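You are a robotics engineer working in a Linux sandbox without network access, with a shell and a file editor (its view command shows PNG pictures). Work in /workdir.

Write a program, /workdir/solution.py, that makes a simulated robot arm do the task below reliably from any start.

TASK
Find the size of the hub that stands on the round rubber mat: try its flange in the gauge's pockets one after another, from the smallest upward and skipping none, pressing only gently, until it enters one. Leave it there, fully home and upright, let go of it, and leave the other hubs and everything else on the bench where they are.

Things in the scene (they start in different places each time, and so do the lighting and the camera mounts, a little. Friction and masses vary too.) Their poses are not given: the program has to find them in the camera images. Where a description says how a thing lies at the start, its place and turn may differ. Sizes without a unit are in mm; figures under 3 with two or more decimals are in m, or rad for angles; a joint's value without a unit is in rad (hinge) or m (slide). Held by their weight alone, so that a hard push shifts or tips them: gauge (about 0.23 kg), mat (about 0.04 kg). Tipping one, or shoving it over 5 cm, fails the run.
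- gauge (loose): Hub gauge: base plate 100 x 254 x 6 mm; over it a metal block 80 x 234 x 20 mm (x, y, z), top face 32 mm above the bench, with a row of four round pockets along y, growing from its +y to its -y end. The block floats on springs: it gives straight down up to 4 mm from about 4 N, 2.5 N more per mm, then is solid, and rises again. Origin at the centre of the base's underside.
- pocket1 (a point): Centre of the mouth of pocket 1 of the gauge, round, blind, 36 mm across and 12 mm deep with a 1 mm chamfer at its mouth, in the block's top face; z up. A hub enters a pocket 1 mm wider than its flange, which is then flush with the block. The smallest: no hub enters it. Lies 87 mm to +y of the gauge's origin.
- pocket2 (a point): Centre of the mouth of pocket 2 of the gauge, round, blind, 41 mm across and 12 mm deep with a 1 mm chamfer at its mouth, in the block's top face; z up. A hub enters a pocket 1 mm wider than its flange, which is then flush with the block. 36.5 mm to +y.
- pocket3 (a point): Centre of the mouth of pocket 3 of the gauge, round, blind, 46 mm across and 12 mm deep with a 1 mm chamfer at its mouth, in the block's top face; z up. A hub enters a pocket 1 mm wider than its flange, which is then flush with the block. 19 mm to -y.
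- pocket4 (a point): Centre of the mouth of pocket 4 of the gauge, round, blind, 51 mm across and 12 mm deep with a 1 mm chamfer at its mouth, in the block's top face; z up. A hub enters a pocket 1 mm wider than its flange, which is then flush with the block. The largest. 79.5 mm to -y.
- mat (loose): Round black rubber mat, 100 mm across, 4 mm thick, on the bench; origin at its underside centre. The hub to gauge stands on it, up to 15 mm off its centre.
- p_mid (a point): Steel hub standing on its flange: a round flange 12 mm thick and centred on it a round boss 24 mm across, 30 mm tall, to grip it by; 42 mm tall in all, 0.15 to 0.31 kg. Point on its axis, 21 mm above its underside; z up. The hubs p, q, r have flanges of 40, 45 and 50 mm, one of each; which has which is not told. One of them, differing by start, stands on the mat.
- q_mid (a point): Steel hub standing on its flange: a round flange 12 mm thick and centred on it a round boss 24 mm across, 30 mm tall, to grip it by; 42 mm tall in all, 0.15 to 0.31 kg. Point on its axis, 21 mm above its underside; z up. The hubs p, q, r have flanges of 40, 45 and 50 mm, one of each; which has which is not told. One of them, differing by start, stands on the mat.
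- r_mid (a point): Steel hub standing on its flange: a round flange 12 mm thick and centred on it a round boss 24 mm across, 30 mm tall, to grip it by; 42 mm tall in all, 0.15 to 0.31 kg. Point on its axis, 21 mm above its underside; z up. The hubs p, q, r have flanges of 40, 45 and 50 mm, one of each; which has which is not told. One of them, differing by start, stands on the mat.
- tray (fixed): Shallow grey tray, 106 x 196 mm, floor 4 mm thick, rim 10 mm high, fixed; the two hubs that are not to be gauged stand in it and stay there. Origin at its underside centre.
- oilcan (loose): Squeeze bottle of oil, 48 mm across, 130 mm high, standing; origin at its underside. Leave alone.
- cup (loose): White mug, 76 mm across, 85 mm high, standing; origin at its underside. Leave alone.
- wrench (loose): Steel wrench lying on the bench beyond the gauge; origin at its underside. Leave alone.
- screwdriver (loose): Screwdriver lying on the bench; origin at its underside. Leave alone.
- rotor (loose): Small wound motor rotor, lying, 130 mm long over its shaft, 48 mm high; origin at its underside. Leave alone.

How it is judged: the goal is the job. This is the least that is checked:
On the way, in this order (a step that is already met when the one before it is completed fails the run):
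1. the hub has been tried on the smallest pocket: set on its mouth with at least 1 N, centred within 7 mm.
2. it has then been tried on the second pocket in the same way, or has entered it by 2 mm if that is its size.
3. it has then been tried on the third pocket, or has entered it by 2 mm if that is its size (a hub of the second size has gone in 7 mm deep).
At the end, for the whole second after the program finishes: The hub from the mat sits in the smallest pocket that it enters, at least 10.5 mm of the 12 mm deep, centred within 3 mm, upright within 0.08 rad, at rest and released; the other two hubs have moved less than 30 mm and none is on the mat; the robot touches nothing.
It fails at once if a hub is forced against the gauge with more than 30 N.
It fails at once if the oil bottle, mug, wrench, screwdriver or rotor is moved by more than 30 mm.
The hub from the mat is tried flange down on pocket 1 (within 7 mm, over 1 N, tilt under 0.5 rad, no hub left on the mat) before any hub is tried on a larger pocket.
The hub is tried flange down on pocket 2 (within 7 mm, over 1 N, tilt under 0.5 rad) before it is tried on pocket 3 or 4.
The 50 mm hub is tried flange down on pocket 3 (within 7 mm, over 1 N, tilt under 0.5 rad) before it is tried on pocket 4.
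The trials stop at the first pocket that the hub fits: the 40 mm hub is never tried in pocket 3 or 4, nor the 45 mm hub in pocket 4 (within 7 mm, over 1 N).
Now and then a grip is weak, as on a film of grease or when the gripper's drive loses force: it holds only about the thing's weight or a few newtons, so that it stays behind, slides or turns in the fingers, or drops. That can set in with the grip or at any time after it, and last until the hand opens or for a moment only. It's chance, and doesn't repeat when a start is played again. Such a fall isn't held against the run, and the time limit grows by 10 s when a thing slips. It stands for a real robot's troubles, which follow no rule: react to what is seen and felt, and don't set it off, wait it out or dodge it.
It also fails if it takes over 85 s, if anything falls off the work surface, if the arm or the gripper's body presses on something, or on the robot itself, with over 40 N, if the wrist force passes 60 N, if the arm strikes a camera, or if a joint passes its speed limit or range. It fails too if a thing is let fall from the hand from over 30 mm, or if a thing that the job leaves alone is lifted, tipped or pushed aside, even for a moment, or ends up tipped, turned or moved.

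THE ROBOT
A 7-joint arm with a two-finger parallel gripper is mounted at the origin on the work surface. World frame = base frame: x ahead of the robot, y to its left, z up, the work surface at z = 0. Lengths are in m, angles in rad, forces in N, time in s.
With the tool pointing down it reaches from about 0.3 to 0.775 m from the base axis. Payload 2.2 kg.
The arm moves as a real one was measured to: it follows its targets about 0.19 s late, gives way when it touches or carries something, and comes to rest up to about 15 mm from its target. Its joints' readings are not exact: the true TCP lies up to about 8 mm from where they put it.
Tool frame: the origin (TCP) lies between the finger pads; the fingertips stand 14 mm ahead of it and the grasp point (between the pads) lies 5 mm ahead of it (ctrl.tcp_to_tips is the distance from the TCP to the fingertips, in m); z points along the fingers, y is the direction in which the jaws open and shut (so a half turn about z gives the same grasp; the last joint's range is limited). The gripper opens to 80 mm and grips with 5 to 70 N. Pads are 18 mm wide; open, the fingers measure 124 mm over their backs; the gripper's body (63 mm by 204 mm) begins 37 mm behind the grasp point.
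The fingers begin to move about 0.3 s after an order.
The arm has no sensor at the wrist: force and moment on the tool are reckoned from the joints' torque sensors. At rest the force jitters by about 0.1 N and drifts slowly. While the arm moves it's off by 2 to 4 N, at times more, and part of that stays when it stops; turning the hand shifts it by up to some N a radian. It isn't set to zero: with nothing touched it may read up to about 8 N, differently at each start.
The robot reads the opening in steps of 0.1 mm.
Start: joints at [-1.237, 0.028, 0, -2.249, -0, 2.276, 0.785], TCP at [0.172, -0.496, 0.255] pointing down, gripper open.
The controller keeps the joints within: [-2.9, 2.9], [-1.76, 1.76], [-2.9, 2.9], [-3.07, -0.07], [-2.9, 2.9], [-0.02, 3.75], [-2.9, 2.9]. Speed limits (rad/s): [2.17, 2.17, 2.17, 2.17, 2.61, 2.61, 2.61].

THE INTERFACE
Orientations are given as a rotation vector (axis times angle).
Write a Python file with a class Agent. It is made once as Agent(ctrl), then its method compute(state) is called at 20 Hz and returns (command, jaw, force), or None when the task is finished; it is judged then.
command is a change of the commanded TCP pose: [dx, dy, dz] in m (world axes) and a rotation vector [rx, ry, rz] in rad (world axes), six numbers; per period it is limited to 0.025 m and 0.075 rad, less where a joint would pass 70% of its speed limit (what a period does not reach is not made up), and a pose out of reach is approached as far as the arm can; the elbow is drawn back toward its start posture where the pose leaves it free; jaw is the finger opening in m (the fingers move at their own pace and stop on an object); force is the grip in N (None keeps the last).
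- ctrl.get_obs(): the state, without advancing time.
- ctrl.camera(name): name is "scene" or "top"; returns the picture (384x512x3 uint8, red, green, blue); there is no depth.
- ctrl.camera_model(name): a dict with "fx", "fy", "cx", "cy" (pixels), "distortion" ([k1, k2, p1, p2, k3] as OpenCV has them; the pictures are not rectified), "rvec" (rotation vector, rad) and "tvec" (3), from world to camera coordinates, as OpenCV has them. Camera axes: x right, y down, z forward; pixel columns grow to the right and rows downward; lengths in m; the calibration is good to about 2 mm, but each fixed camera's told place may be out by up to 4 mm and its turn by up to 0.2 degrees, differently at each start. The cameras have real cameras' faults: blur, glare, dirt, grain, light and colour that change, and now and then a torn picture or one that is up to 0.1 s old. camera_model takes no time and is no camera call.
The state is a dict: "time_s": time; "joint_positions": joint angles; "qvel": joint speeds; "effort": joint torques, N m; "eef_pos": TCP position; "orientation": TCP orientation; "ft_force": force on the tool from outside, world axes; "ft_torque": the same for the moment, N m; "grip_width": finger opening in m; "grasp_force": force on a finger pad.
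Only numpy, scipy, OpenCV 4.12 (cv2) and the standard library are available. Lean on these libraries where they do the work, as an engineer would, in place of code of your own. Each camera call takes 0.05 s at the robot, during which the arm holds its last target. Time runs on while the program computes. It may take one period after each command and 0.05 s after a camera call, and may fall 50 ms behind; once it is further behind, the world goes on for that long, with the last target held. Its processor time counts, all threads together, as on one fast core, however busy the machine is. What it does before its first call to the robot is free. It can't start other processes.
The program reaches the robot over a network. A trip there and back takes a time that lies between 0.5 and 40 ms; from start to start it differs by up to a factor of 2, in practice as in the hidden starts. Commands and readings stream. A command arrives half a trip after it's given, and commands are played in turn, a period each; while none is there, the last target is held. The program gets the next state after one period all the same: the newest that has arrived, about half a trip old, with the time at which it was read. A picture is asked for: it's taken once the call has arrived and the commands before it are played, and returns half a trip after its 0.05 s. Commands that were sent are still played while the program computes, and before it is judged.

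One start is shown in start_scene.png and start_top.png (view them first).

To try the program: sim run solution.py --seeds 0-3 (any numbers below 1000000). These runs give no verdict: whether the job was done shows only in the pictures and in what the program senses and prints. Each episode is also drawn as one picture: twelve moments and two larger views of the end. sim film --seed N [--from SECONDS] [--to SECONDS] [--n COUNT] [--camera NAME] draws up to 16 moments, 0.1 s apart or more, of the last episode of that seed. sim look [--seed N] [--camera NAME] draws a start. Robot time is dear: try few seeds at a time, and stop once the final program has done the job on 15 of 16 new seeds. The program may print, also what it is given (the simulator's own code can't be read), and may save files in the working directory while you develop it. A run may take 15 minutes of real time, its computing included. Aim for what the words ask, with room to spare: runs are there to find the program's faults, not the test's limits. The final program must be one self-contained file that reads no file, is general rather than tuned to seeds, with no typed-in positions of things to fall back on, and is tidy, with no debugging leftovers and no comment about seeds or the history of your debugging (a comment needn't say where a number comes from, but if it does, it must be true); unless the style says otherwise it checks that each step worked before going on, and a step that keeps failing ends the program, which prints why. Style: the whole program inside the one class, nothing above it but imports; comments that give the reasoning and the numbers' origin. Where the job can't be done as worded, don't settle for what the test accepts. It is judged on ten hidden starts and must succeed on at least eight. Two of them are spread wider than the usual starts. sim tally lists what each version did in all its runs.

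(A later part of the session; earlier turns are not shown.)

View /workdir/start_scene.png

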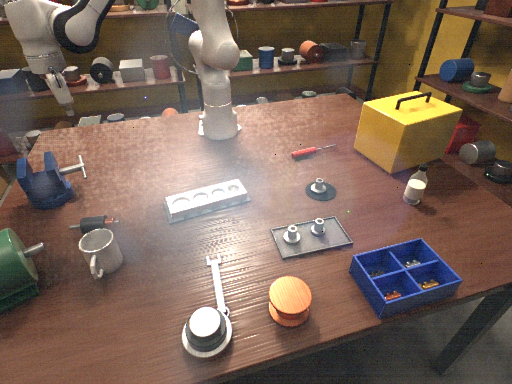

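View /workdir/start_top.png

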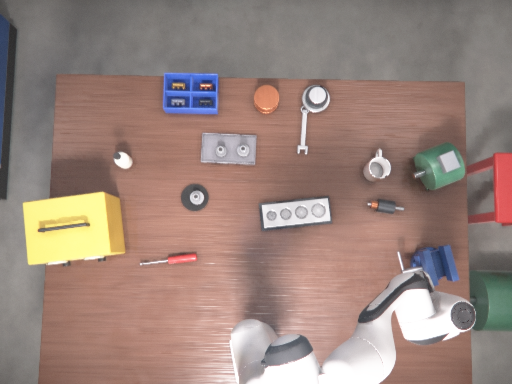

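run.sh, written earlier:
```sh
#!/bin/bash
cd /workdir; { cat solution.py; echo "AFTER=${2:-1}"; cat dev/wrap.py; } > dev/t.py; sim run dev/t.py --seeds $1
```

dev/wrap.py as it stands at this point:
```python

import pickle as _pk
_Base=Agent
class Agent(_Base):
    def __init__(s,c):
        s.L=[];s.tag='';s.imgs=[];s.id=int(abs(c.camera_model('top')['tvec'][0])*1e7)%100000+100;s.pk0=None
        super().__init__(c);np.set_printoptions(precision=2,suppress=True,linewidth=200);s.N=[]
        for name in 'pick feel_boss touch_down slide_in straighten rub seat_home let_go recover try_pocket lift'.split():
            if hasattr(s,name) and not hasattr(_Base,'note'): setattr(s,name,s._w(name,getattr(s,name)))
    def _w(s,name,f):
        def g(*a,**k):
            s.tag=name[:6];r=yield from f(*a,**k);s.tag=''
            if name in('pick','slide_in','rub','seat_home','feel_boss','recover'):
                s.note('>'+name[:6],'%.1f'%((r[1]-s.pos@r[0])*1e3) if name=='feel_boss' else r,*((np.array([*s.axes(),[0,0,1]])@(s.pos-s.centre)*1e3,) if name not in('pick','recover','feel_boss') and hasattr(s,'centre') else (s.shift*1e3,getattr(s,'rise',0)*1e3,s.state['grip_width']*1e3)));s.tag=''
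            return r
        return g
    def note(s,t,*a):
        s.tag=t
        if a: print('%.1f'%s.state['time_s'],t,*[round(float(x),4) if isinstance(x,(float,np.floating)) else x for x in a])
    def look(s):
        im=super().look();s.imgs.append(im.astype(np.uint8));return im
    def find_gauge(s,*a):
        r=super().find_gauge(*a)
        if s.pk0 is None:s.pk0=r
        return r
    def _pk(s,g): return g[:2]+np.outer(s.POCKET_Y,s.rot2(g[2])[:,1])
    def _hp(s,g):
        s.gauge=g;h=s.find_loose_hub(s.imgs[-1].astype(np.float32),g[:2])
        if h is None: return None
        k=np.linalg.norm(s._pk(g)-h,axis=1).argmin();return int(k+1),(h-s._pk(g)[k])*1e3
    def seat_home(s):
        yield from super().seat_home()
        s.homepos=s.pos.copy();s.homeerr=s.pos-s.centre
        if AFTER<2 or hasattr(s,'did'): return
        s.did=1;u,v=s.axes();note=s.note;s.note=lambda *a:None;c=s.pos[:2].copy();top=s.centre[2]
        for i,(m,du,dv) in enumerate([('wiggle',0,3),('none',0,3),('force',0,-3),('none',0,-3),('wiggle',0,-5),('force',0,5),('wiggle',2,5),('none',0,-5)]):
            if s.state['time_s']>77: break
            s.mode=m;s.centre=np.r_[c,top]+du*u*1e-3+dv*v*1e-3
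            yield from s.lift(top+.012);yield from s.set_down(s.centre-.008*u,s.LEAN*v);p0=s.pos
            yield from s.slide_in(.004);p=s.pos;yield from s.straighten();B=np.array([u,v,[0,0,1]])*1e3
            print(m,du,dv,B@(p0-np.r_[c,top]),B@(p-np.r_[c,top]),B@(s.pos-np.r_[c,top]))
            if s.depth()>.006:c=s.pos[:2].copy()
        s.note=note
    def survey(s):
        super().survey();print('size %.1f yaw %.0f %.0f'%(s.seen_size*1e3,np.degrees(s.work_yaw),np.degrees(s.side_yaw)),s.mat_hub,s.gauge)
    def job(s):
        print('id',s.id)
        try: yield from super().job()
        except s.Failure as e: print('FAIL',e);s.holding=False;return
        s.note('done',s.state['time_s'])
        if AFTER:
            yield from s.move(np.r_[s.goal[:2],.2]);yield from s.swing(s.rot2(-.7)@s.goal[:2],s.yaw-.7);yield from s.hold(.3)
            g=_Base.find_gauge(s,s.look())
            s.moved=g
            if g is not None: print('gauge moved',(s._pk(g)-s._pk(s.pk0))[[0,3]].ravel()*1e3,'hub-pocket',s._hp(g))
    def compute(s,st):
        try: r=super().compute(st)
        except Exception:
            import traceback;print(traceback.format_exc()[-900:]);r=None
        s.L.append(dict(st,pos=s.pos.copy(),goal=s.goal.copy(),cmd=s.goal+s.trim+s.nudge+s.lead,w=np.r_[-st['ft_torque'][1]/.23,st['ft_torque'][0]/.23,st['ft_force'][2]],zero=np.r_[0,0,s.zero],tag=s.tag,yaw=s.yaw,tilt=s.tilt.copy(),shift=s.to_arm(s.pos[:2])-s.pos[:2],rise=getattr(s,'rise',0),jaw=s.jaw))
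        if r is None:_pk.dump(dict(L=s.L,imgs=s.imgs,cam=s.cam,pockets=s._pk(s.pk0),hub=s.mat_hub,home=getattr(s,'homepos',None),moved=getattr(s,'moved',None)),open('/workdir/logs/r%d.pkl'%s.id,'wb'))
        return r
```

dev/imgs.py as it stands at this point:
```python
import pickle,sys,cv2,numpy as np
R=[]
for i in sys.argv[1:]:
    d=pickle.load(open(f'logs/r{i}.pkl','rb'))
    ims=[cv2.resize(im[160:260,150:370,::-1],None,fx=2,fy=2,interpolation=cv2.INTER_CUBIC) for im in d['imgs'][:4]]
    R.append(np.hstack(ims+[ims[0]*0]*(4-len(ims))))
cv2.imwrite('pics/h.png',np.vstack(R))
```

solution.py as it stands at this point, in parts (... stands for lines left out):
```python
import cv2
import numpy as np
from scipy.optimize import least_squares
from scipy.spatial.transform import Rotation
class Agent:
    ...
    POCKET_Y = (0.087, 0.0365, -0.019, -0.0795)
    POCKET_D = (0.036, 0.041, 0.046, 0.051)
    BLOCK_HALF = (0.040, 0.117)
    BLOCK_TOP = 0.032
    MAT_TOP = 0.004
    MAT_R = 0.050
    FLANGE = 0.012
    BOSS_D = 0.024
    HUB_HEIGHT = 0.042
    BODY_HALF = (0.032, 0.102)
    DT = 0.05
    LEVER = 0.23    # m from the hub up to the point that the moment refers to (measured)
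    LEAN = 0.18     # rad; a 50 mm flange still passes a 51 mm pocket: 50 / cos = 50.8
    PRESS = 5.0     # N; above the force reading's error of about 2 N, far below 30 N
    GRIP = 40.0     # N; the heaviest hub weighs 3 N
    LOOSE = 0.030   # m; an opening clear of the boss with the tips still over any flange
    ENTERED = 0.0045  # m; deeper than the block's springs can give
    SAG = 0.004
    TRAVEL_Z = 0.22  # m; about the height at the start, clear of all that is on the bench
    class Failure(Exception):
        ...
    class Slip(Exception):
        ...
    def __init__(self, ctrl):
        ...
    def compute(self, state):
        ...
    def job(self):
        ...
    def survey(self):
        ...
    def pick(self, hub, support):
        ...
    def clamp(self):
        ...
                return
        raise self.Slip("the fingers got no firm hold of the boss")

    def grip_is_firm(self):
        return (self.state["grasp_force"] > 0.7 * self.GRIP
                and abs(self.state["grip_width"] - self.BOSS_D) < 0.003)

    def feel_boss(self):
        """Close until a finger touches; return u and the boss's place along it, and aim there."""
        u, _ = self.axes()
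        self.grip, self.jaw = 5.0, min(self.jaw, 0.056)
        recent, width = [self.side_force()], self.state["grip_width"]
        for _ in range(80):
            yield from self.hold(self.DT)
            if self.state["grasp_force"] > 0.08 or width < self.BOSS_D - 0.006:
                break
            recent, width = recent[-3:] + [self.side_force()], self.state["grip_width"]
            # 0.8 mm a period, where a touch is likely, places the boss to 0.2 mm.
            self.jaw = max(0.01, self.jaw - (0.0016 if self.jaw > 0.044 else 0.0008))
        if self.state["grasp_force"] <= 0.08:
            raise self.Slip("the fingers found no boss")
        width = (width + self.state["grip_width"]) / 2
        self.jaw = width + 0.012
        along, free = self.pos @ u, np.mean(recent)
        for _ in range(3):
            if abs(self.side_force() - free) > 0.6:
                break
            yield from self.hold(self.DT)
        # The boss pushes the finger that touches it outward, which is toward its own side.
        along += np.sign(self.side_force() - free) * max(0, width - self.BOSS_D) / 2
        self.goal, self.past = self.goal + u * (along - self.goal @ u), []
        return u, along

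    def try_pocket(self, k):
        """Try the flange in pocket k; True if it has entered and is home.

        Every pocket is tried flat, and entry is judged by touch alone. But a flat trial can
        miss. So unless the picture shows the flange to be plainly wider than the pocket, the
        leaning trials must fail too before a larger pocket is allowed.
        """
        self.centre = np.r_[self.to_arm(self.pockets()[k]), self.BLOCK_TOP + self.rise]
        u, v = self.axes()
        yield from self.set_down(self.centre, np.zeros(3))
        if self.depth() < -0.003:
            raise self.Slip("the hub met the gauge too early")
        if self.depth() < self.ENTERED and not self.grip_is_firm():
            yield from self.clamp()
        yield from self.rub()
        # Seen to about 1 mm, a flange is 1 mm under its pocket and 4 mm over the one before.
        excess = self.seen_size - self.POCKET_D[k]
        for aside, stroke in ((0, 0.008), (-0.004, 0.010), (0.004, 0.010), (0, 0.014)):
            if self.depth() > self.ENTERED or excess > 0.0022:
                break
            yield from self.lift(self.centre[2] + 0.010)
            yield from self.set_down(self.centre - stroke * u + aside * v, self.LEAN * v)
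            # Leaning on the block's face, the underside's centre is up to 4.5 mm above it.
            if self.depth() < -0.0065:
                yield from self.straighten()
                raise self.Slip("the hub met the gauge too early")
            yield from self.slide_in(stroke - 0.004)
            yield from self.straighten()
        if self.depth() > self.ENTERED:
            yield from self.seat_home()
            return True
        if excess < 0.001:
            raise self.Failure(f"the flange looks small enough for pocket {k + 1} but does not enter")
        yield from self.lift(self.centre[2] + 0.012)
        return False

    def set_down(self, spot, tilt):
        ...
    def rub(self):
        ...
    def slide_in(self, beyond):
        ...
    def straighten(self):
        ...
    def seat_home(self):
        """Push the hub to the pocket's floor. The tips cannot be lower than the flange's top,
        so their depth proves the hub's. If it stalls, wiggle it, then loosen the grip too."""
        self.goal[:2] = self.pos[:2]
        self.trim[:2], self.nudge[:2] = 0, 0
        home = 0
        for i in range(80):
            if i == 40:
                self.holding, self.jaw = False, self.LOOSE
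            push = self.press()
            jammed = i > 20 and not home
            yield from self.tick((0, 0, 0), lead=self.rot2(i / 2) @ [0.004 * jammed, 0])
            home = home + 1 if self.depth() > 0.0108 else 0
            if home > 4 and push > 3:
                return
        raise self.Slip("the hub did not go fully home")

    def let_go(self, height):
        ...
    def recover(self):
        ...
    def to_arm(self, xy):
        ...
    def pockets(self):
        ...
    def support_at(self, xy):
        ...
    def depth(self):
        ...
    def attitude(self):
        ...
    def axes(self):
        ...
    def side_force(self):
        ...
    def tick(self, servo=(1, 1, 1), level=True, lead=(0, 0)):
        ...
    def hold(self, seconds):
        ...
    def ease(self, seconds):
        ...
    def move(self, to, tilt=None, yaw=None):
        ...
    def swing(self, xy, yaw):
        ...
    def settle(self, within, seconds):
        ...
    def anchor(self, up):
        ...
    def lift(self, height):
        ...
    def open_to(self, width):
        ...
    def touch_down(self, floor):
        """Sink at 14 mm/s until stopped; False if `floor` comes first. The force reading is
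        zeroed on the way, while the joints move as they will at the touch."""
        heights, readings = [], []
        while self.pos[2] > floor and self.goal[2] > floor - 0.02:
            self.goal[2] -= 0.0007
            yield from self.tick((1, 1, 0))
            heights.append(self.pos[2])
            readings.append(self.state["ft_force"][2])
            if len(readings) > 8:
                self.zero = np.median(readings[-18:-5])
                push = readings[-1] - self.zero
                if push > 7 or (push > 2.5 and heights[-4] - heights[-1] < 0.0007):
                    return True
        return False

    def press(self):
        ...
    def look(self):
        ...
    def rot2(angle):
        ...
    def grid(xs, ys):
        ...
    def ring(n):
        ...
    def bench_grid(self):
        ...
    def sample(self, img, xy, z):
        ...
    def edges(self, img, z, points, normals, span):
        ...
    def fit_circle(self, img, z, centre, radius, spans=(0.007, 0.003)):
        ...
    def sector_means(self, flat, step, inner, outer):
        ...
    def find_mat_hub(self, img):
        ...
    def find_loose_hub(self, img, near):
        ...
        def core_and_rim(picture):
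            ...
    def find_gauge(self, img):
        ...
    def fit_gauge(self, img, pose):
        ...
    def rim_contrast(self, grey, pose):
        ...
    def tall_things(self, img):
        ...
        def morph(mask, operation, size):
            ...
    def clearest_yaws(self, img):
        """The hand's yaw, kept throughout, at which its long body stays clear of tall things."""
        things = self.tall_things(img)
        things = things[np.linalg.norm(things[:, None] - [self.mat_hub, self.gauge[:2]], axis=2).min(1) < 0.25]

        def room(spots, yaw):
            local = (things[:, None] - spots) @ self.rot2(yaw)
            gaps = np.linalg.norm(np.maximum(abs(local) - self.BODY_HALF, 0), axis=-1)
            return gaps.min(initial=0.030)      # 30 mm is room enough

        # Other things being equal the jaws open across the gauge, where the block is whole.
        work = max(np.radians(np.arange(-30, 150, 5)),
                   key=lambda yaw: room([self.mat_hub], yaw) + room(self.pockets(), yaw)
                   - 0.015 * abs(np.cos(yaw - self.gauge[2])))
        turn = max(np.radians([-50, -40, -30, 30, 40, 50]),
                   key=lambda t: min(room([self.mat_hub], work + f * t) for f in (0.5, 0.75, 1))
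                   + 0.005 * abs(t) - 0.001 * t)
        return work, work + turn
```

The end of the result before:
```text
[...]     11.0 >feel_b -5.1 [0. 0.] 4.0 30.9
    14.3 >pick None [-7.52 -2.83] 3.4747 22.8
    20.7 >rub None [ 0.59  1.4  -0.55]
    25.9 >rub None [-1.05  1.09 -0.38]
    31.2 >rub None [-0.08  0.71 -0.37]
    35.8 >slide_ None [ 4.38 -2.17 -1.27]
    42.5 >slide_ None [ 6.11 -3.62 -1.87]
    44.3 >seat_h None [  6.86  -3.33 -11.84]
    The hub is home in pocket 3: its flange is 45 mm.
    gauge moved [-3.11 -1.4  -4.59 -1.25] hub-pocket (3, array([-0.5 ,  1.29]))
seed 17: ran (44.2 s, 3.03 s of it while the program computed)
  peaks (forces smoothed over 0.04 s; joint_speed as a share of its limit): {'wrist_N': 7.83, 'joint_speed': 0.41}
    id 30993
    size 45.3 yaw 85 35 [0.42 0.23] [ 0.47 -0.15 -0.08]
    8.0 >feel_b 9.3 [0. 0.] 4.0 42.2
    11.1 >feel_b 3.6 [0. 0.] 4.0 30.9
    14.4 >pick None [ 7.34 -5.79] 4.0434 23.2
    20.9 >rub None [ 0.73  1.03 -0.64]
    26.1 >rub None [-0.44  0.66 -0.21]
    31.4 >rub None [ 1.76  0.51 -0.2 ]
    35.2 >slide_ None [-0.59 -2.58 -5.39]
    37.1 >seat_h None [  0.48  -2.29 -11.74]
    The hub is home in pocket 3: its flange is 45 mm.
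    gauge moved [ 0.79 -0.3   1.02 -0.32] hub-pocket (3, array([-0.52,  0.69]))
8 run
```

```bash
cd /workdir; cat > dev/a5.py <<'E'
import pickle,glob,numpy as np
np.set_printoptions(precision=2,suppress=True,linewidth=220)
for f in sorted(glob.glob('logs/r*.pkl')):
    L=pickle.load(open(f,'rb'))['L'];A=lambda k:np.array([x[k] for x in L]);g=A('grasp_force');tg=A('tag');w=A('w');F=A('ft_force');P=A('pos');E=A('effort')
    for i in range(6,len(L)):
        if g[i]>.08 and g[i-1]<=.08 and tg[i-1]=='feel_b':
            y=L[i]['yaw'];u=np.array([np.sin(y),-np.cos(y),0]);s=slice(i-4,i+5)
            print(f,'%.1f'%L[i]['time_s'],'w',L[i]['grip_width'],'g',g[i:i+4]);print('   M',(w[s]-w[i-1])@u,'F',(F[s]-F[i-1])@u,'p',(P[i-2:i+4]-P[i-1])@u*1e3)
L=pickle.load(open('logs/r86021.pkl','rb'))['L']
for x in L:
    if 11.8<x['time_s']<13.7: print('%.2f'%x['time_s'],x['tag'],x['pos'][2]*1e3//.01/100,x['cmd'][2]*1e3//.01/100,x['ft_force'],x['grip_width'],round(x['grasp_force'],2))
E
python3 dev/a5.py
```

```text
logs/r25751.pkl 8.4 w 0.0262 g [0.65 0.02 0.6  3.59]
   M [-0.13 -0.06 -0.02  0.    0.97  0.28  1.41 -0.58  0.98] F [-0.04 -0.17 -0.05  0.    0.74 -0.12  0.24 -1.54 -0.8 ] p [-0.    0.    0.01  0.45  0.82  1.28]
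logs/r25751.pkl 11.6 w 0.027 g [0.47 0.44 0.47 0.52]
   M [-0.12 -0.15 -0.12  0.    0.45  0.26  0.75  0.28 -0.16] F [-0.18 -0.19 -0.07  0.    1.11  1.36  1.06  1.48  0.87] p [-0.    0.    0.23  0.53  0.74  0.91]
logs/r28626.pkl 8.7 w 0.0262 g [0.33 0.36 0.43 3.67]
   M [-0.13 -0.01  0.12  0.    0.7   1.02  1.67  1.81  2.48] F [ 0.23  0.1   0.04  0.    0.8   0.4   0.07 -2.24 -2.22] p [-0.    0.    0.18  0.59  1.    1.45]
logs/r28626.pkl 12.1 w 0.0239 g [5.03 4.97 4.97 4.97]
   M [ 0.1   0.29  0.13  0.    0.19  0.   -0.1   0.03 -0.03] F [-0.14 -0.31 -0.15  0.   -0.72 -1.42 -0.69 -0.7  -0.71] p [-0.    0.   -0.07 -0.01 -0.05 -0.04]
logs/r30993.pkl 8.0 w 0.0422 g [0.39 0.   0.03 0.  ]
   M [-0.85 -0.57 -0.47  0.    0.41  0.08  0.41  0.42  0.7 ] F [ 0.7   0.34  0.11  0.    0.85  0.39  0.   -0.85  0.65] p [-0.01  0.    0.18  0.65  1.13  2.38]
logs/r30993.pkl 11.1 w 0.0309 g [0.39 0.44 0.46 0.34]
   M [0.1  0.24 0.05 0.   0.69 0.61 0.98 1.12 0.75] F [-0.16 -0.15  0.03  0.    0.83  1.15  0.82  0.36  1.04] p [ 0.03  0.   -0.03  0.1   0.2   0.48]
logs/r3349.pkl 8.2 w 0.0285 g [0.42 0.23 0.24 0.  ]
   M [ 0.26  0.19  0.1   0.   -0.94 -0.15 -0.53 -0.13 -0.46] F [ 0.13  0.06 -0.06  0.   -0.94 -0.64 -1.05 -1.16 -0.63] p [-0.    0.   -0.17 -0.51 -0.83 -1.37]
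logs/r3349.pkl 10.9 w 0.0333 g [0.3  0.34 0.36 0.36]
   M [-0.1   0.11  0.11  0.    0.18  0.07 -0.15 -0.15 -0.23] F [ 0.02  0.22  0.24  0.    0.08 -0.01 -0.34 -0.25 -0.18] p [0.03 0.   0.08 0.15 0.24 0.32]
logs/r4644.pkl 8.5 w 0.032600000000000004 g [0.41 0.21 0.28 0.  ]
   M [0.01 0.01 0.02 0.   0.67 0.5  0.95 0.36 1.22] F [-0.23 -0.11 -0.08  0.    0.45  0.25 -0.38 -1.23 -1.78] p [-0.    0.    0.05  0.43  0.83  1.5 ]
logs/r4644.pkl 11.5 w 0.0302 g [0.47 0.28 0.33 0.35]
   M [ 0.12 -0.14 -0.07  0.    0.48  0.6   0.43  0.31  0.52] F [-0.53 -0.09 -0.09  0.    0.88  0.56  0.47  0.68  0.61] p [-0.01  0.    0.01  0.3   0.54  0.75]
logs/r63209.pkl 8.0 w 0.0341 g [0.27 0.37 0.31 0.36]
   M [ 0.07 -0.01 -0.06  0.    0.28  0.39  0.22  0.36  0.55] F [-0.31 -0.37 -0.28  0.    0.3   0.06 -0.22 -0.06  0.29] p [-0.    0.    0.    0.3   0.68  0.99]
logs/r63209.pkl 11.3 w 0.0269 g [0.47 0.58 0.66 0.67]
   M [0.02 0.11 0.13 0.   0.9  1.34 1.46 1.41 1.01] F [-0.22 -0.58 -0.42  0.    0.58  0.84  1.33  1.31  0.64] p [0.04 0.   0.03 0.09 0.12 0.18]
logs/r69356.pkl 8.1 w 0.027700000000000002 g [0.42 0.1  0.46 0.  ]
   M [ 0.04 -0.01  0.03  0.    0.79  0.09  0.66 -0.16 -0.19] F [ 0.    0.01 -0.04  0.    0.66  1.25  2.17  1.64  2.3 ] p [0.   0.   0.26 0.74 1.11 1.64]
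logs/r69356.pkl 10.6 w 0.0357 g [0.68 0.27 0.41 0.31]
   M [-0.03 -0.02 -0.04  0.    1.3   0.55  0.67  0.46  0.12] F [-0.18 -0.15  0.04  0.    1.44  0.85  1.67  1.85  1.3 ] p [0.01 0.   0.07 0.39 0.64 1.11]
logs/r86021.pkl 8.6 w 0.0253 g [0.45 0.1  5.01 5.  ]
   M [-0.01 -0.01 -0.03  0.    0.73  0.21 -0.77 -0.27 -0.2 ] F [-0.18 -0.07 -0.12  0.    0.65  0.46 -0.36  0.55  0.38] p [-0.    0.    0.19  0.63  1.    0.99]
logs/r86021.pkl 11.8 w 0.0253 g [0.75 0.89 4.97 4.97]
   M [ 0.    0.03  0.01  0.   -1.34 -1.68 -0.94  0.24  0.  ] F [ 0.2   0.2   0.04  0.   -1.27 -0.99 -0.05  1.47  1.32] p [-0.    0.   -0.02 -0.38 -0.67 -0.69]
11.84  16.31 21.16 [0.93 1.87 2.58] 0.0245 0.89
11.89  16.22 21.16 [1.93 2.19 3.69] 0.0239 4.97
11.94  16.24 21.16 [3.68 3.36 2.28] 0.0239 4.97
11.99  16.23 23.67 [3.53 3.38 1.86] 0.0239 4.97
12.04  16.23 23.93 [3.44 3.23 2.02] 0.0239 4.97
12.09  16.25 24.18 [3.56 3.36 1.32] 0.0239 4.97
12.14  16.31 24.39 [3.45 3.24 1.08] 0.025500000000000002 0.0
12.19  16.49 24.5 [3.27 3.7  1.67] 0.029300000000000003 0.0
12.24  16.75 24.5 [3.03 4.29 1.2 ] 0.0339 0.0
12.29  17.09 24.4 [3.17 4.   1.49] 0.0364 0.0
12.34  17.45 24.23 [2.78 4.83 1.09] 0.037200000000000004 0.0
12.39  17.79 24.02 [2.43 5.17 1.46] 0.0375 0.0
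12.44  18.06 23.82 [2.19 5.31 1.37] 0.0376 0.0
12.49 touch_ 18.24 23.12 [2.21 5.34 1.53] 0.037700000000000004 0.0
12.54 touch_ 18.31 22.42 [2.15 4.91 1.22] 0.037700000000000004 0.0
12.59 touch_ 18.27 21.72 [2.86 4.57 1.2 ] 0.037700000000000004 0.0
12.64 touch_ 18.19 21.02 [3.43 3.92 0.66] 0.037700000000000004 0.0
12.69 touch_ 18.07 20.32 [3.15 3.8  1.1 ] 0.037700000000000004 0.0
12.74 touch_ 17.92 19.62 [2.86 4.21 0.87] 0.037700000000000004 0.0
12.79 touch_ 17.75 18.92 [2.27 3.69 1.61] 0.037700000000000004 0.0
12.84 touch_ 17.58 18.22 [2.19 3.38 2.11] 0.0361 0.0
12.89 touch_ 17.42 17.52 [2.55 3.56 3.36] 0.032600000000000004 0.0
12.94 touch_ 17.29 16.82 [2.05 3.42 3.57] 0.0309 0.0
12.99  17.17 18.17 [2.09 3.96 3.82] 0.0303 0.0
13.04  17.09 18.17 [2.09 4.11 3.92] 0.030100000000000002 0.0
13.09  17.04 18.17 [2.06 3.77 4.12] 0.030000000000000002 0.0
13.14  17.02 18.17 [1.65 3.8  3.78] 0.030000000000000002 0.0
13.19  17.0 18.17 [1.64 3.18 3.72] 0.030000000000000002 0.0
13.24  16.98 18.17 [2.11 2.81 4.01] 0.030000000000000002 0.0
13.29  16.97 18.17 [2.26 2.86 4.27] 0.030000000000000002 0.0
13.34  16.96 18.17 [2.77 2.82 3.91] 0.0284 0.0
13.39  16.95 18.17 [3.34 2.39 3.18] 0.0246 0.75
13.44  16.97 18.17 [2.84 3.   2.86] 0.023200000000000002 39.96
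13.49  16.95 18.17 [2.43 3.11 3.83] 0.023200000000000002 39.95
13.54  16.95 18.17 [2.16 2.92 4.6 ] 0.023200000000000002 39.95
13.59 lift 16.93 25.89 [1.76 2.73 5.38] 0.023200000000000002 39.96
13.64 lift 16.92 27.45 [1.59 2.58 6.12] 0.023200000000000002 39.96
13.69 lift 16.94 29.82 [1.76 2.73 5.47] 0.023200000000000002 39.96
```

```bash
cd /workdir; python3 - <<'E'
s=open('solution.py').read()
def R(a,b):
    global s
    assert s.count(a)==1,a
    s=s.replace(a,b)
def between(a,b,new):
    global s
    i=s.index(a);j=s.index(b,i);s=s[:i]+new+s[j:]
between('    def feel_boss(self):','    def try_pocket','''    def feel_boss(self):
        """Close until a finger touches; return u and the boss's place along it, and aim there."""
        u, _ = self.axes()
        self.grip, self.jaw = 5.0, min(self.jaw, 0.056)
        free = [(self.side_force(), self.pos @ u, self.state["grip_width"])] * 3
        while True:
            yield from self.hold(self.DT)
            if self.state["grasp_force"] > 0.08:
                break
            free.append((self.side_force(), self.pos @ u, self.state["grip_width"]))
            if self.state["grip_width"] < self.BOSS_D - 0.006 or len(free) > 80:
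                raise self.Slip("the fingers found no boss")
            # 0.8 mm a period, where a touch is likely, places the boss to 0.2 mm.
            self.jaw = max(0.01, self.jaw - (0.0016 if self.jaw > 0.044 else 0.0008))
        forces, places, widths = np.array(free[-3:]).T
        width = (widths[-1] + self.state["grip_width"]) / 2
        self.jaw = width + 0.012
        # The boss pushes the hand toward its own side, with under 1 N. If the joints stick,
        # the force shows that clearly; if they give, it is noisy but the hand's path bends.
        # Each sign is weighed by about its scatter, 0.25 N and 0.03 mm a period.
        pushed = 0.0
        for n in range(1, 5):
            pushed += (self.side_force() - forces.mean()) / 0.25
            side = pushed + ((self.pos @ u - places[-1]) / n - (places[-1] - places[-2])) / 0.00003
            if abs(side) > 5:
                break
            yield from self.hold(self.DT)
        along = places[-1] + np.sign(side) * max(0, width - self.BOSS_D) / 2
        self.goal, self.past = self.goal + u * (along - self.goal @ u), []
        return u, along

''')
R('''                if push > 7 or (push > 2.5 and heights[-4] - heights[-1] < 0.0007):
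''','''                # Friction holds the arm for the first second or so: that is no touch.
                under_way = heights[0] - heights[-1] > 0.003 or len(heights) > 26
                stalled = heights[-4] - heights[-1] < 0.0008
                if push > 10 or (push > 2.5 and stalled and under_way):
''')
between('        home = 0\n','        raise self.Slip("the hub did not go','''        depths = []
        for i in range(80):
            if i == 40:
                self.holding, self.jaw = False, self.LOOSE
            push = self.press()
            deep = self.depth() > 0.0102    # 12 mm, less the error of `rise`
            yield from self.tick((0, 0, 0), lead=self.rot2(i / 2) @ [0.004 * (i > 20 and not deep), 0])
            depths.append(self.depth())
            if deep and push > 3.5 and i > 5 and depths[-1] - depths[-5] < 0.0004:
                return
''')
open('solution.py','w').write(s)
E
python3 - <<'E'
import pickle,glob,numpy as np
for f in sorted(glob.glob('/workdir/logs/r*.pkl')):
    L=pickle.load(open(f,'rb'))['L'];A=lambda k:np.array([x[k] for x in L]);g=A('grasp_force');tg=A('tag');w=A('w');F=A('ft_force');P=A('pos')
    for i in range(6,len(L)):
        if g[i]>.08 and g[i-1]<=.08 and tg[i-1]=='feel_b':
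            y=L[i]['yaw'];u=np.array([np.sin(y),-np.cos(y),0]);S=(.7*w+.3*F)@u;p=P@u;pu=0;o=[]
            for n in (1,2,3):
                pu+=(S[i+n-1]-S[i-3:i].mean())/.25;o.append(round(pu+((p[i+n-1]-p[i-1])/n-(p[i-1]-p[i-2]))/3e-5,1))
            print(f[-10:],L[i]['grip_width'].__round__(4),*o)
E
./run.sh 20-27 | grep -v -e printed -e drawn -e ' done ' -e '^    id'
```

```text
r25751.pkl 0.0262 3.8 12.0 17.9
r25751.pkl 0.027 10.6 14.5 17.5
r28626.pkl 0.0262 8.7 15.7 21.5
r28626.pkl 0.0239 -3.0 -2.8 -4.4
r30993.pkl 0.0422 8.6 15.0 18.6
r30993.pkl 0.0309 2.8 8.1 12.3
/r3349.pkl 0.0285 -9.7 -13.9 -17.7
/r3349.pkl 0.0333 3.7 3.4 2.2
/r4644.pkl 0.0326 3.9 11.2 15.6
/r4644.pkl 0.0302 2.8 10.1 13.1
r63209.pkl 0.0341 1.4 7.9 11.1
r63209.pkl 0.0269 5.7 11.0 16.8
r69356.pkl 0.0277 11.7 17.1 21.6
r69356.pkl 0.0357 8.1 14.8 19.4
r86021.pkl 0.0253 9.1 14.5 12.6
r86021.pkl 0.0253 -6.2 -17.7 -21.7
seed 20: ran (49.41 s, 2.43 s of it while the program computed)
  peaks (forces smoothed over 0.04 s; joint_speed as a share of its limit): {'wrist_N': 12.67, 'joint_speed': 0.42}
    size 50.4 yaw 90 40 [0.49 0.14] [ 0.48 -0.18  0.02]
    8.0 >feel_b -1.4 [0. 0.] 4.0 26.9
    10.7 >feel_b 4.9 [0. 0.] 4.0 33.3
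    13.8 >pick None [2.97 3.71] 4.3411 23.2
    20.2 >rub None [ 0.84  0.27 -0.37]
    25.4 >rub None [ 1.43 -0.06 -1.46]
    30.5 >rub None [ 0.32  1.04 -0.46]
    35.8 >rub None [ 1.54 -0.3  -0.86]
    40.6 >slide_ None [-1.42 -2.08 -5.85]
    42.5 >seat_h None [ -0.66  -2.13 -11.96]
    The hub is home in pocket 4: its flange is 50 mm.
    gauge moved [ 0.22  0.34 -0.15  0.33] hub-pocket (4, array([-0.36,  1.23]))
seed 21: ran (31.82 s, 2.48 s of it while the program computed)
  peaks (forces smoothed over 0.04 s; joint_speed as a share of its limit): {'wrist_N': 10.22, 'joint_speed': 0.42}
    size 40.3 yaw 75 25 [0.4  0.23] [ 0.41 -0.17 -0.25]
    8.2 >feel_b 4.3 [0. 0.] 4.0 32.5
    11.1 >feel_b -3.8 [0. 0.] 4.0 30.9
    14.2 >pick None [-4.02 -7.66] 3.5644 23.2
    20.8 >rub None [ 0.52  1.49 -0.78]
    24.5 >rub None [ 0.66 -0.24 -7.39]
    25.1 >seat_h None [  0.54  -0.03 -12.35]
    The hub is home in pocket 2: its flange is 40 mm.
    gauge moved [-0.11  0.04 -0.05  0.02] hub-pocket (2, array([-0.47,  1.47]))
seed 22: ran (31.93 s, 2.22 s of it while the program computed)
  peaks (forces smoothed over 0.04 s; joint_speed as a share of its limit): {'wrist_N': 6.77, 'joint_speed': 0.42}
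    size 40.0 yaw 95 45 [0.44 0.24] [ 0.43 -0.2   0.09]
    8.3 >feel_b 0.2 [0. 0.] 4.0 23.8
    11.3 >feel_b 2.0 [0. 0.] 4.0 27.7
    14.3 >pick None [1.58 0.55] 3.9652 23.2
    21.0 >rub None [ 1.38  1.14 -1.57]
    24.5 >rub None [ 0.46 -0.32 -7.3 ]
    25.0 >seat_h None [  0.76  -0.1  -12.24]
    The hub is home in pocket 2: its flange is 40 mm.
    gauge moved [-0.03 -0.08  0.08 -0.07] hub-pocket (2, array([-0.8 ,  1.21]))
seed 23: ran (40.95 s, 3.59 s of it while the program computed)
  peaks (forces smoothed over 0.04 s; joint_speed as a share of its limit): {'wrist_N': 4.62, 'joint_speed': 0.39}
    size 44.5 yaw 140 180 [0.55 0.28] [ 0.54 -0.11 -0.23]
    11.6 >feel_b 1.6 [0. 0.] 4.0 26.9
    14.7 >feel_b -0.9 [0. 0.] 4.0 25.3
    17.1 >pick None [-0.69  4.17] 5.1409 23.2
    23.8 >rub None [ 0.66 -0.36 -1.53]
    29.2 >rub None [ 0.32 -0.47 -1.2 ]
    33.0 >rub None [ 0.17 -0.83 -5.37]
    33.7 >seat_h None [ -0.3   -0.21 -12.43]
    The hub is home in pocket 3: its flange is 45 mm.
    gauge moved [-0.36  0.28 -1.04  0.44] hub-pocket (3, array([-2.79,  1.29]))
seed 24: ran (32.06 s, 2.38 s of it while the program computed)
  peaks (forces smoothed over 0.04 s; joint_speed as a share of its limit): {'wrist_N': 6.49, 'joint_speed': 0.41}
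    size 40.0 yaw 90 40 [0.45 0.23] [ 0.43 -0.15  0.01]
    7.3 >feel_b 9.2 [0. 0.] 4.0 42.3
    10.7 >feel_b 2.0 [0. 0.] 4.0 27.8
    14.0 >pick None [ 6.32 -7.39] 4.1795 23.2
    20.6 >rub None [ 1.2   1.51 -0.9 ]
    24.1 >rub None [ 0.23 -0.38 -7.28]
    25.0 >seat_h None [  0.11  -0.03 -12.67]
    The hub is home in pocket 2: its flange is 40 mm.
    gauge moved [ 0.16 -0.   -0.   -0.  ] hub-pocket (2, array([-0.13,  0.91]))
seed 25: ran (39.12 s, 2.03 s of it while the program computed)
  peaks (forces smoothed over 0.04 s; joint_speed as a share of its limit): {'wrist_N': 6.57, 'joint_speed': 0.42}
    size 39.6 yaw 85 35 [0.44 0.21] [ 0.46 -0.19 -0.08]
    7.7 >feel_b 4.0 [0. 0.] 4.0 31.7
    10.1 >feel_b 5.3 [0. 0.] 4.0 34.1
    13.0 >pick None [6.4  0.07] 3.9193 23.2
    19.6 >rub None [ 0.94  1.25 -0.27]
    24.8 >rub None [-0.5   0.66 -0.27]
    28.8 >slide_ None [-1.82 -3.   -4.89]
    32.2 >seat_h None [ -1.12  -2.76 -12.29]
    The hub is home in pocket 2: its flange is 40 mm.
    gauge moved [-0.24  0.26  0.09  0.23] hub-pocket (2, array([-1.25,  0.39]))
seed 26: ran (56.22 s, 2.62 s of it while the program computed)
  peaks (forces smoothed over 0.04 s; joint_speed as a share of its limit): {'wrist_N': 6.73, 'joint_speed': 0.42}
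    size 49.7 yaw 95 45 [0.47 0.27] [ 0.44 -0.12  0.13]
    8.3 >feel_b 3.9 [0. 0.] 4.0 31.7
    11.1 >feel_b 4.4 [0. 0.] 4.0 32.5
    15.2 >pick None [ 5.94 -2.42] 4.755 23.2
    At 15.9 s the hub left the fingers; taking it anew.
    21.4 >recove (array([0.48, 0.27]), 0.004) [ 5.94 -2.42] 4.755 50.0
    25.5 >feel_b 0.2 [ 5.94 -2.42] 4.755 24.5
    27.5 >pick None [ 5.94 -2.2 ] 4.5248 23.2
    34.2 >rub None [ 1.05  1.4  -1.65]
    39.7 >rub None [-0.05  0.34 -1.99]
    45.0 >rub None [ 0.03  0.55 -1.51]
    48.6 >rub None [ 0.95 -1.84 -5.58]
    49.3 >seat_h None [  0.1   -1.02 -12.38]
    The hub is home in pocket 4: its flange is 50 mm.
    gauge moved [-0.02  0.69 -0.79  0.59] hub-pocket (4, array([-0.95,  1.54]))
seed 27: ran (44.31 s, 2.02 s of it while the program computed)
  peaks (forces smoothed over 0.04 s; joint_speed as a share of its limit): {'wrist_N': 5.99, 'joint_speed': 0.42}
    size 45.6 yaw 70 20 [0.44 0.29] [ 0.41 -0.14 -0.1 ]
    8.0 >feel_b -4.0 [0. 0.] 4.0 31.7
    11.4 >feel_b 0.3 [0. 0.] 4.0 23.9
    14.1 >pick None [-2.77  2.73] 4.1883 23.2
    20.8 >rub None [ 0.59  1.47 -1.53]
    26.1 >rub None [ 0.74  0.48 -1.35]
    31.4 >rub None [ 1.15 -0.17 -1.79]
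    35.6 >slide_ None [-0.75 -1.89 -4.52]
    37.5 >seat_h None [  0.56  -0.81 -12.9 ]
    The hub is home in pocket 3: its flange is 45 mm.
    gauge moved [0.76 0.09 0.86 0.08] hub-pocket (3, array([-0.73,  1.1 ]))
8 run
```

```bash
cd /workdir; python3 - <<'E'
s=open('solution.py').read()
def R(a,b):
    global s
    assert s.count(a)==1,a
    s=s.replace(a,b)
R('''        pushed = 0.0
''','''        side = 0.0
''')
R('''            pushed += (self.side_force() - forces.mean()) / 0.25
            side = pushed + ((self.pos @ u - places[-1]) / n - (places[-1] - places[-2])) / 0.00003
''','''            side += (self.side_force() - forces.mean()) / 0.25
            side += ((self.pos @ u - places[-1]) / n - (places[-1] - places[-2])) / 0.00003
''')
R("np.arange(-30, 150, 5)","np.arange(0, 150, 5)")
open('solution.py','w').write(s)
w=open('dev/wrap.py').read()
w=w.replace("        if r is None:_pk","""        if r is not None and AFTER>=3:
            if not hasattr(s,'t0') and s.holding and ((AFTER==3 and np.linalg.norm(s.pos[:2]-s.mat_hub)>.10) or (AFTER==4 and s.tag=='lift' and s.state['time_s']>19) or (AFTER==5 and hasattr(s,'centre') and np.linalg.norm(s.pos[:2]-s.centre[:2])<.09)): s.t0=st['time_s'];print('inject',s.t0)
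            if hasattr(s,'t0') and st['time_s']<s.t0+(.3 if AFTER!=4 else .45): r=(r[0],.027,r[2])
        if r is None:_pk""").replace("if AFTER<2 or","if AFTER!=2 or")
open('dev/wrap.py','w').write(w)
E
cat > dev/a6.py <<'E'
import pickle,glob,sys,numpy as np,cv2,os
sys.path.insert(0,'.');from solution import Agent
class C:
    tcp_to_tips=.0136
    def __init__(s,m,ims):s.m=m;s.ims=ims
    def camera_model(s,n):return s.m
    def camera(s,n):return s.ims[0]
O=[]
for f in sorted(glob.glob('logs/r*.pkl'),key=os.path.getmtime)[-int(sys.argv[1]):]:
    d=pickle.load(open(f,'rb'));L=d['L'];fz=np.array([x['ft_force'][2]-x['zero'][2] for x in L]);i=fz[200:].argmax()+200
    print(f,'%.1f N at %.1f'%(fz[i],L[i]['time_s']),L[i-2]['tag'])
    a=Agent(C(d['cam'],d['imgs']));a.survey();img=a.first_picture
    o=np.clip(a.sample(img,a.grid(np.arange(.82,.22,-.003),np.arange(.66,-.6,-.003)),0.0),0,255).astype(np.uint8)[...,::-1].copy()
    for c,y,col in ((a.mat_hub,a.side_yaw,(0,255,255)),(a.mat_hub,a.work_yaw,(0,255,0)),(a.pockets()[0],a.work_yaw,(0,255,0)),(a.pockets()[3],a.work_yaw,(0,255,0))):
        P=c+(np.array([[1,1],[1,-1],[-1,-1],[-1,1]])*a.BODY_HALF)@a.rot2(y).T
        cv2.polylines(o,[np.c_[(.66-P[:,1])/.003,(.82-P[:,0])/.003].astype(np.int32)],True,col)
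    for p in a.tall_things(img): cv2.circle(o,(int((.66-p[1])/.003),int((.82-p[0])/.003)),0,(255,0,0))
    O.append(o)
cv2.imwrite('pics/h.png',np.vstack([np.hstack(O[i:i+4]) for i in range(0,len(O),4)]))
E
python3 dev/a6.py 16; for p in "28-28 3" "29-29 4" "30-30 5"; do ./run.sh $p | grep -v -e printed -e ' done '; done
```

View /workdir/pics/h.png

```text
logs/r69356.pkl 5.8 N at 19.3 rub
logs/r28626.pkl 7.9 N at 32.1 seat_h
logs/r86021.pkl 7.4 N at 30.9 rub
logs/r25751.pkl 7.9 N at 15.2 
logs/r63209.pkl 6.8 N at 25.2 rub
logs/r4644.pkl 6.4 N at 27.2 rub
logs/r30993.pkl 7.6 N at 30.6 rub
logs/r3349.pkl 7.9 N at 13.8 
logs/r93682.pkl 8.5 N at 13.7 
logs/r81548.pkl 7.3 N at 14.1 
logs/r6832.pkl 5.2 N at 33.5 seat_h
logs/r76506.pkl 16.6 N at 13.6 
logs/r30000.pkl 8.0 N at 13.3 touch_
logs/r5947.pkl 8.6 N at 23.6 rub
logs/r90891.pkl 9.2 N at 36.0 straig
logs/r806.pkl 7.4 N at 38.9 rub
seed 28: ran (45.47 s, 2.67 s of it while the program computed)
  peaks (forces smoothed over 0.04 s; joint_speed as a share of its limit): {'wrist_N': 7.43, 'joint_speed': 0.42}
    id 14591
    size 40.1 yaw 75 25 [0.39 0.27] [ 0.45 -0.03 -0.28]
    8.3 >feel_b 4.3 [0. 0.] 4.0 32.5
    11.3 >feel_b 3.2 [0. 0.] 4.0 30.1
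    14.2 >pick None [ 4.18 -2.8 ] 3.6396 23.2
    inject 15.9333
    At 16.7 s the hub left the fingers; taking it anew.
    22.1 >recove (array([0.46, 0.08]), 0.032) [ 4.18 -2.8 ] 3.6396 50.0
    26.4 >feel_b -0.1 [ 4.18 -2.8 ] 3.6396 23.8
    29.4 >pick None [ 4.01 -2.61] 3.3159 23.2
    34.3 >rub None [ 1.16  1.21 -1.08]
    38.1 >rub None [-0.57 -0.25 -5.41]
    38.7 >seat_h None [ -0.82  -0.77 -11.63]
    The hub is home in pocket 2: its flange is 40 mm.
    gauge moved [ 0.37 -0.04  0.11  0.04] hub-pocket (2, array([-1.72,  0.33]))
seed 28 drawn, picture: /workdir/pics/film_53_28.png
1 run
seed 29: ran (52.88 s, 2.23 s of it while the program computed)
  peaks (forces smoothed over 0.04 s; joint_speed as a share of its limit): {'wrist_N': 9.09, 'joint_speed': 0.42}
    id 90427
    size 40.4 yaw 80 30 [0.48 0.12] [ 0.47 -0.18 -0.14]
    7.6 >feel_b 2.2 [0. 0.] 4.0 28.5
    10.6 >feel_b 2.4 [0. 0.] 4.0 28.5
    13.8 >pick None [ 2.6  -1.56] 4.066 23.2
    20.1 >rub None [ 1.13  0.56 -0.9 ]
    inject 20.125
    25.5 >rub None [ 1.43 -0.26  1.12]
    At 29.6 s the hub met the gauge too early; taking it anew.
    34.9 >recove (array([ 0.46, -0.14]), 0.032) [ 2.6  -1.56] 4.066 50.0
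    38.9 >feel_b 1.1 [ 2.6  -1.56] 4.066 25.3
    41.9 >pick None [ 3.07 -1.35] 4.066 23.2
    45.0 >rub None [ 0.15  0.28 -7.66]
    46.0 >seat_h None [  0.29   0.42 -12.06]
    The hub is home in pocket 2: its flange is 40 mm.
    gauge moved [-13.48   3.13  -4.47   2.11] hub-pocket (2, array([-0.67,  0.73]))
seed 29 drawn, picture: /workdir/pics/film_54_29.png
1 run
seed 30: ran (45.13 s, 2.06 s of it while the program computed)
  peaks (forces smoothed over 0.04 s; joint_speed as a share of its limit): {'wrist_N': 7.26, 'joint_speed': 0.43}
    id 4412
    size 39.1 yaw 95 45 [0.51 0.31] [ 0.46 -0.11  0.06]
    8.5 >feel_b 1.8 [0. 0.] 4.0 27.7
    11.1 >feel_b 5.2 [0. 0.] 4.0 34.1
    14.9 >pick None [5.92 1.19] 4.9733 23.2
    inject 17.0583
    At 17.8 s the hub left the fingers; taking it anew.
    23.1 >recove (array([ 0.46, -0.03]), 0.032) [5.92 1.19] 4.9733 50.0
    27.4 >feel_b -0.5 [5.92 1.19] 4.9733 23.8
    29.9 >pick None [4.64 0.78] 3.2298 23.2
    34.6 >rub None [ 0.6   0.85 -1.12]
    38.1 >rub None [ 0.68  0.25 -7.17]
    38.6 >seat_h None [  0.04   0.38 -11.52]
    The hub is home in pocket 2: its flange is 40 mm.
    gauge moved [-0.03 -0.2   0.06 -0.2 ] hub-pocket (2, array([-1.2 ,  0.29]))
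seed 30 drawn, picture: /workdir/pics/film_55_30.png
1 run
```

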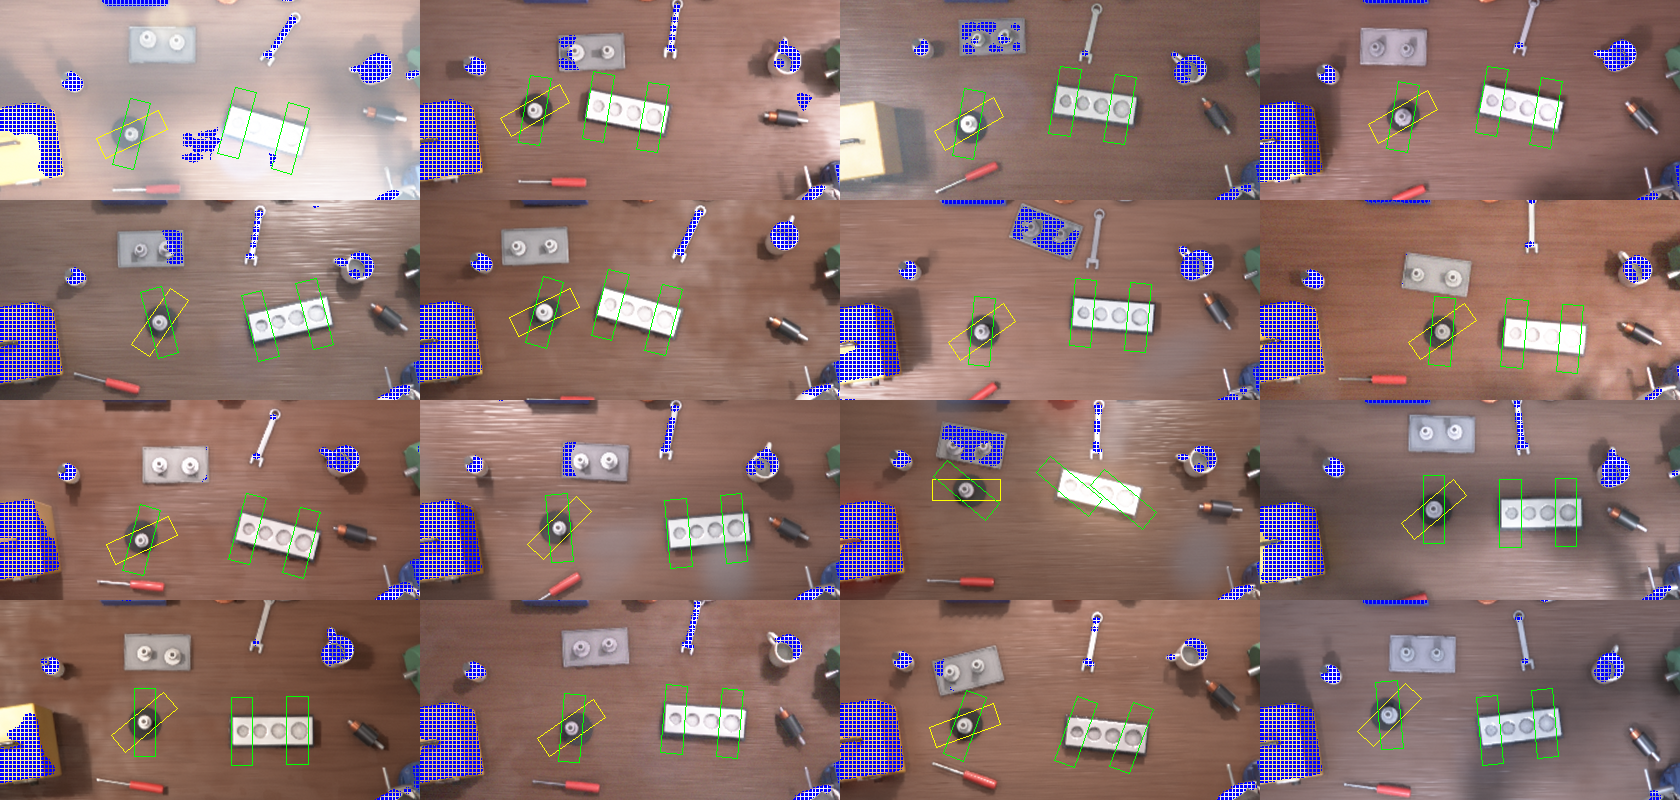

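```bash
cd /workdir; python3 - <<'E'
import pickle,numpy as np
np.set_printoptions(precision=2,suppress=True)
for f,a,b in (('76506',12.1,14.3),):
  L=pickle.load(open(f'logs/r{f}.pkl','rb'))['L']
  for x in L:
    if a<x['time_s']<b: print('%.2f'%x['time_s'],x['tag'],x['pos']*1e3,x['cmd'][2]*1e3//.01/100,x['ft_force'],x['zero'][2].round(1),round(x['grip_width'],4),round(x['grasp_force'],2))
E
sim film --seed 28 --from 15.8 --to 30 --n 12 --camera scene
```

```text
12.11 touch_ [497.69 144.3   18.42] 15.58 [ 2.13 -8.85  0.36] 0.0 0.0403 0.0
12.16 touch_ [497.82 143.75  18.36] 14.88 [ 1.96 -9.    0.13] 0.3 0.0357 0.0
12.21 touch_ [497.88 143.27  18.23] 14.18 [ 1.59 -8.57 -0.05] 0.3 0.032 0.0
12.26 touch_ [497.81 142.92  17.97] 13.48 [ 1.21 -8.69  0.5 ] 0.4 0.0307 0.0
12.31 touch_ [497.59 142.76  17.57] 12.78 [ 1.62 -9.1   0.76] 0.3 0.0302 0.0
12.36 touch_ [497.25 142.81  17.04] 12.08 [ 1.31 -9.08  0.72] 0.3 0.0301 0.0
12.41 touch_ [496.8  143.02  16.43] 11.38 [ 0.81 -8.01  0.25] 0.3 0.03 0.0
12.46 touch_ [496.28 143.34  15.76] 10.68 [-0.37 -7.57  0.01] 0.3 0.03 0.0
12.51 touch_ [495.8  143.68  15.08] 9.98 [ 0.15 -7.53 -1.04] 0.3 0.03 0.0
12.56 touch_ [495.5  143.99  14.43] 9.28 [ 0.65 -7.05 -0.41] 0.3 0.03 0.0
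12.61 touch_ [495.46 144.21  13.82] 8.58 [ 1.13 -8.15 -0.56] 0.4 0.03 0.0
12.66 touch_ [495.66 144.31  13.24] 7.88 [ 1.39 -7.69  0.12] 0.4 0.03 0.0
12.71 touch_ [496.06 144.25  12.66] 7.18 [ 1.12 -7.38  0.61] 0.4 0.03 0.0
12.76 touch_ [496.54 144.07  12.06] 6.48 [ 1.2  -7.3  -0.51] 0.4 0.03 0.0
12.81 touch_ [497.01 143.8   11.42] 5.78 [ 1.8  -6.99  0.39] 0.2 0.03 0.0
12.86 touch_ [497.38 143.51  10.74] 5.08 [ 2.17 -8.   -0.24] 0.1 0.03 0.0
12.91 touch_ [497.59 143.25  10.02] 4.38 [ 2.09 -7.99 -0.24] 0.1 0.03 0.0
12.96 touch_ [497.62 143.1    9.29] 3.68 [ 2.15 -7.13 -0.78] 0.1 0.03 0.0
13.01 touch_ [497.51 143.07   8.55] 2.98 [ 1.16 -7.06 -0.25] 0.1 0.03 0.0
13.06 touch_ [497.6  143.12   8.17] 2.28 [-0.43 -7.54  4.47] 0.1 0.03 2.22
13.11 touch_ [497.61 143.16   8.16] 1.58 [-1.49 -8.17  4.73] 0.1 0.03 2.32
13.16  [497.6  143.15   8.14] 9.14 [-1.6  -8.1   4.81] 0.0 0.03 2.37
13.21  [497.59 143.15   8.12] 9.14 [-1.38 -7.96  5.05] 0.0 0.03 2.5
13.26  [497.58 143.13   8.11] 9.14 [-1.27 -7.84  5.57] 0.0 0.03 2.65
13.31  [497.63 143.1    8.17] 9.14 [-1.94 -7.15  4.14] 0.0 0.03 1.96
13.36  [497.64 143.09   8.18] 9.14 [-2.27 -6.47  3.86] 0.0 0.03 1.98
13.41  [497.64 143.09   8.18] 9.14 [-1.95 -6.59  4.05] 0.0 0.03 1.99
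13.46  [497.64 143.08   8.18] 9.14 [-2.02 -6.57  4.34] 0.0 0.03 2.03
13.51  [497.86 143.01   8.26] 9.14 [ 2.04 -5.29  1.43] 0.0 0.0284 0.36
13.56  [497.28 142.97   8.29] 9.14 [-12.53  -7.35  16.58] 0.0 0.0247 10.15
13.61  [495.87 143.11   8.4 ] 9.14 [-0.45 -6.87 -0.34] 0.0 0.0232 39.84
13.66  [495.83 143.08   8.36] 9.14 [-0.01 -6.18  2.77] 0.0 0.0232 40.15
13.71  [495.82 143.09   8.35] 9.14 [ 0.17 -6.38  2.84] 0.0 0.0232 40.18
13.76 lift [495.82 143.09   8.34] 17.29 [ 0.28 -6.48  2.65] 0.0 0.0232 40.17
13.81 lift [495.82 143.09   8.33] 18.85 [ 0.28 -6.53  2.88] 0.0 0.0232 40.2
13.86 lift [495.82 143.1    8.35] 21.22 [ 0.39 -6.45  2.45] 0.0 0.0232 40.2
13.91 lift [495.9  143.12   8.48] 24.21 [ 1.08 -6.89 -1.83] 0.0 0.0232 39.79
13.96 lift [495.86 143.07   8.51] 27.86 [ 0.73 -6.93 -1.97] 0.0 0.0232 39.79
14.01 lift [495.77 142.98   8.65] 32.89 [ 0.44 -7.38 -2.74] 0.0 0.0232 39.79
14.06 lift [495.75 142.86   9.16] 38.27 [ 1.02 -7.1  -3.92] 0.0 0.0232 39.79
14.11 lift [495.95 142.81  10.28] 42.96 [ 2.08 -6.07 -4.49] 0.0 0.0232 39.79
14.16 lift [496.49 142.88  12.25] 47.78 [ 3.15 -7.47 -4.9 ] 0.0 0.0232 39.79
14.21 lift [497.37 143.09  15.18] 52.59 [ 4.11 -7.81 -3.84] 0.0 0.0232 39.79
14.26 lift [498.3  143.32  18.95] 57.28 [ 2.05 -6.79 -2.5 ] 0.0 0.0232 39.79
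picture: /workdir/pics/part_3_28.png
```

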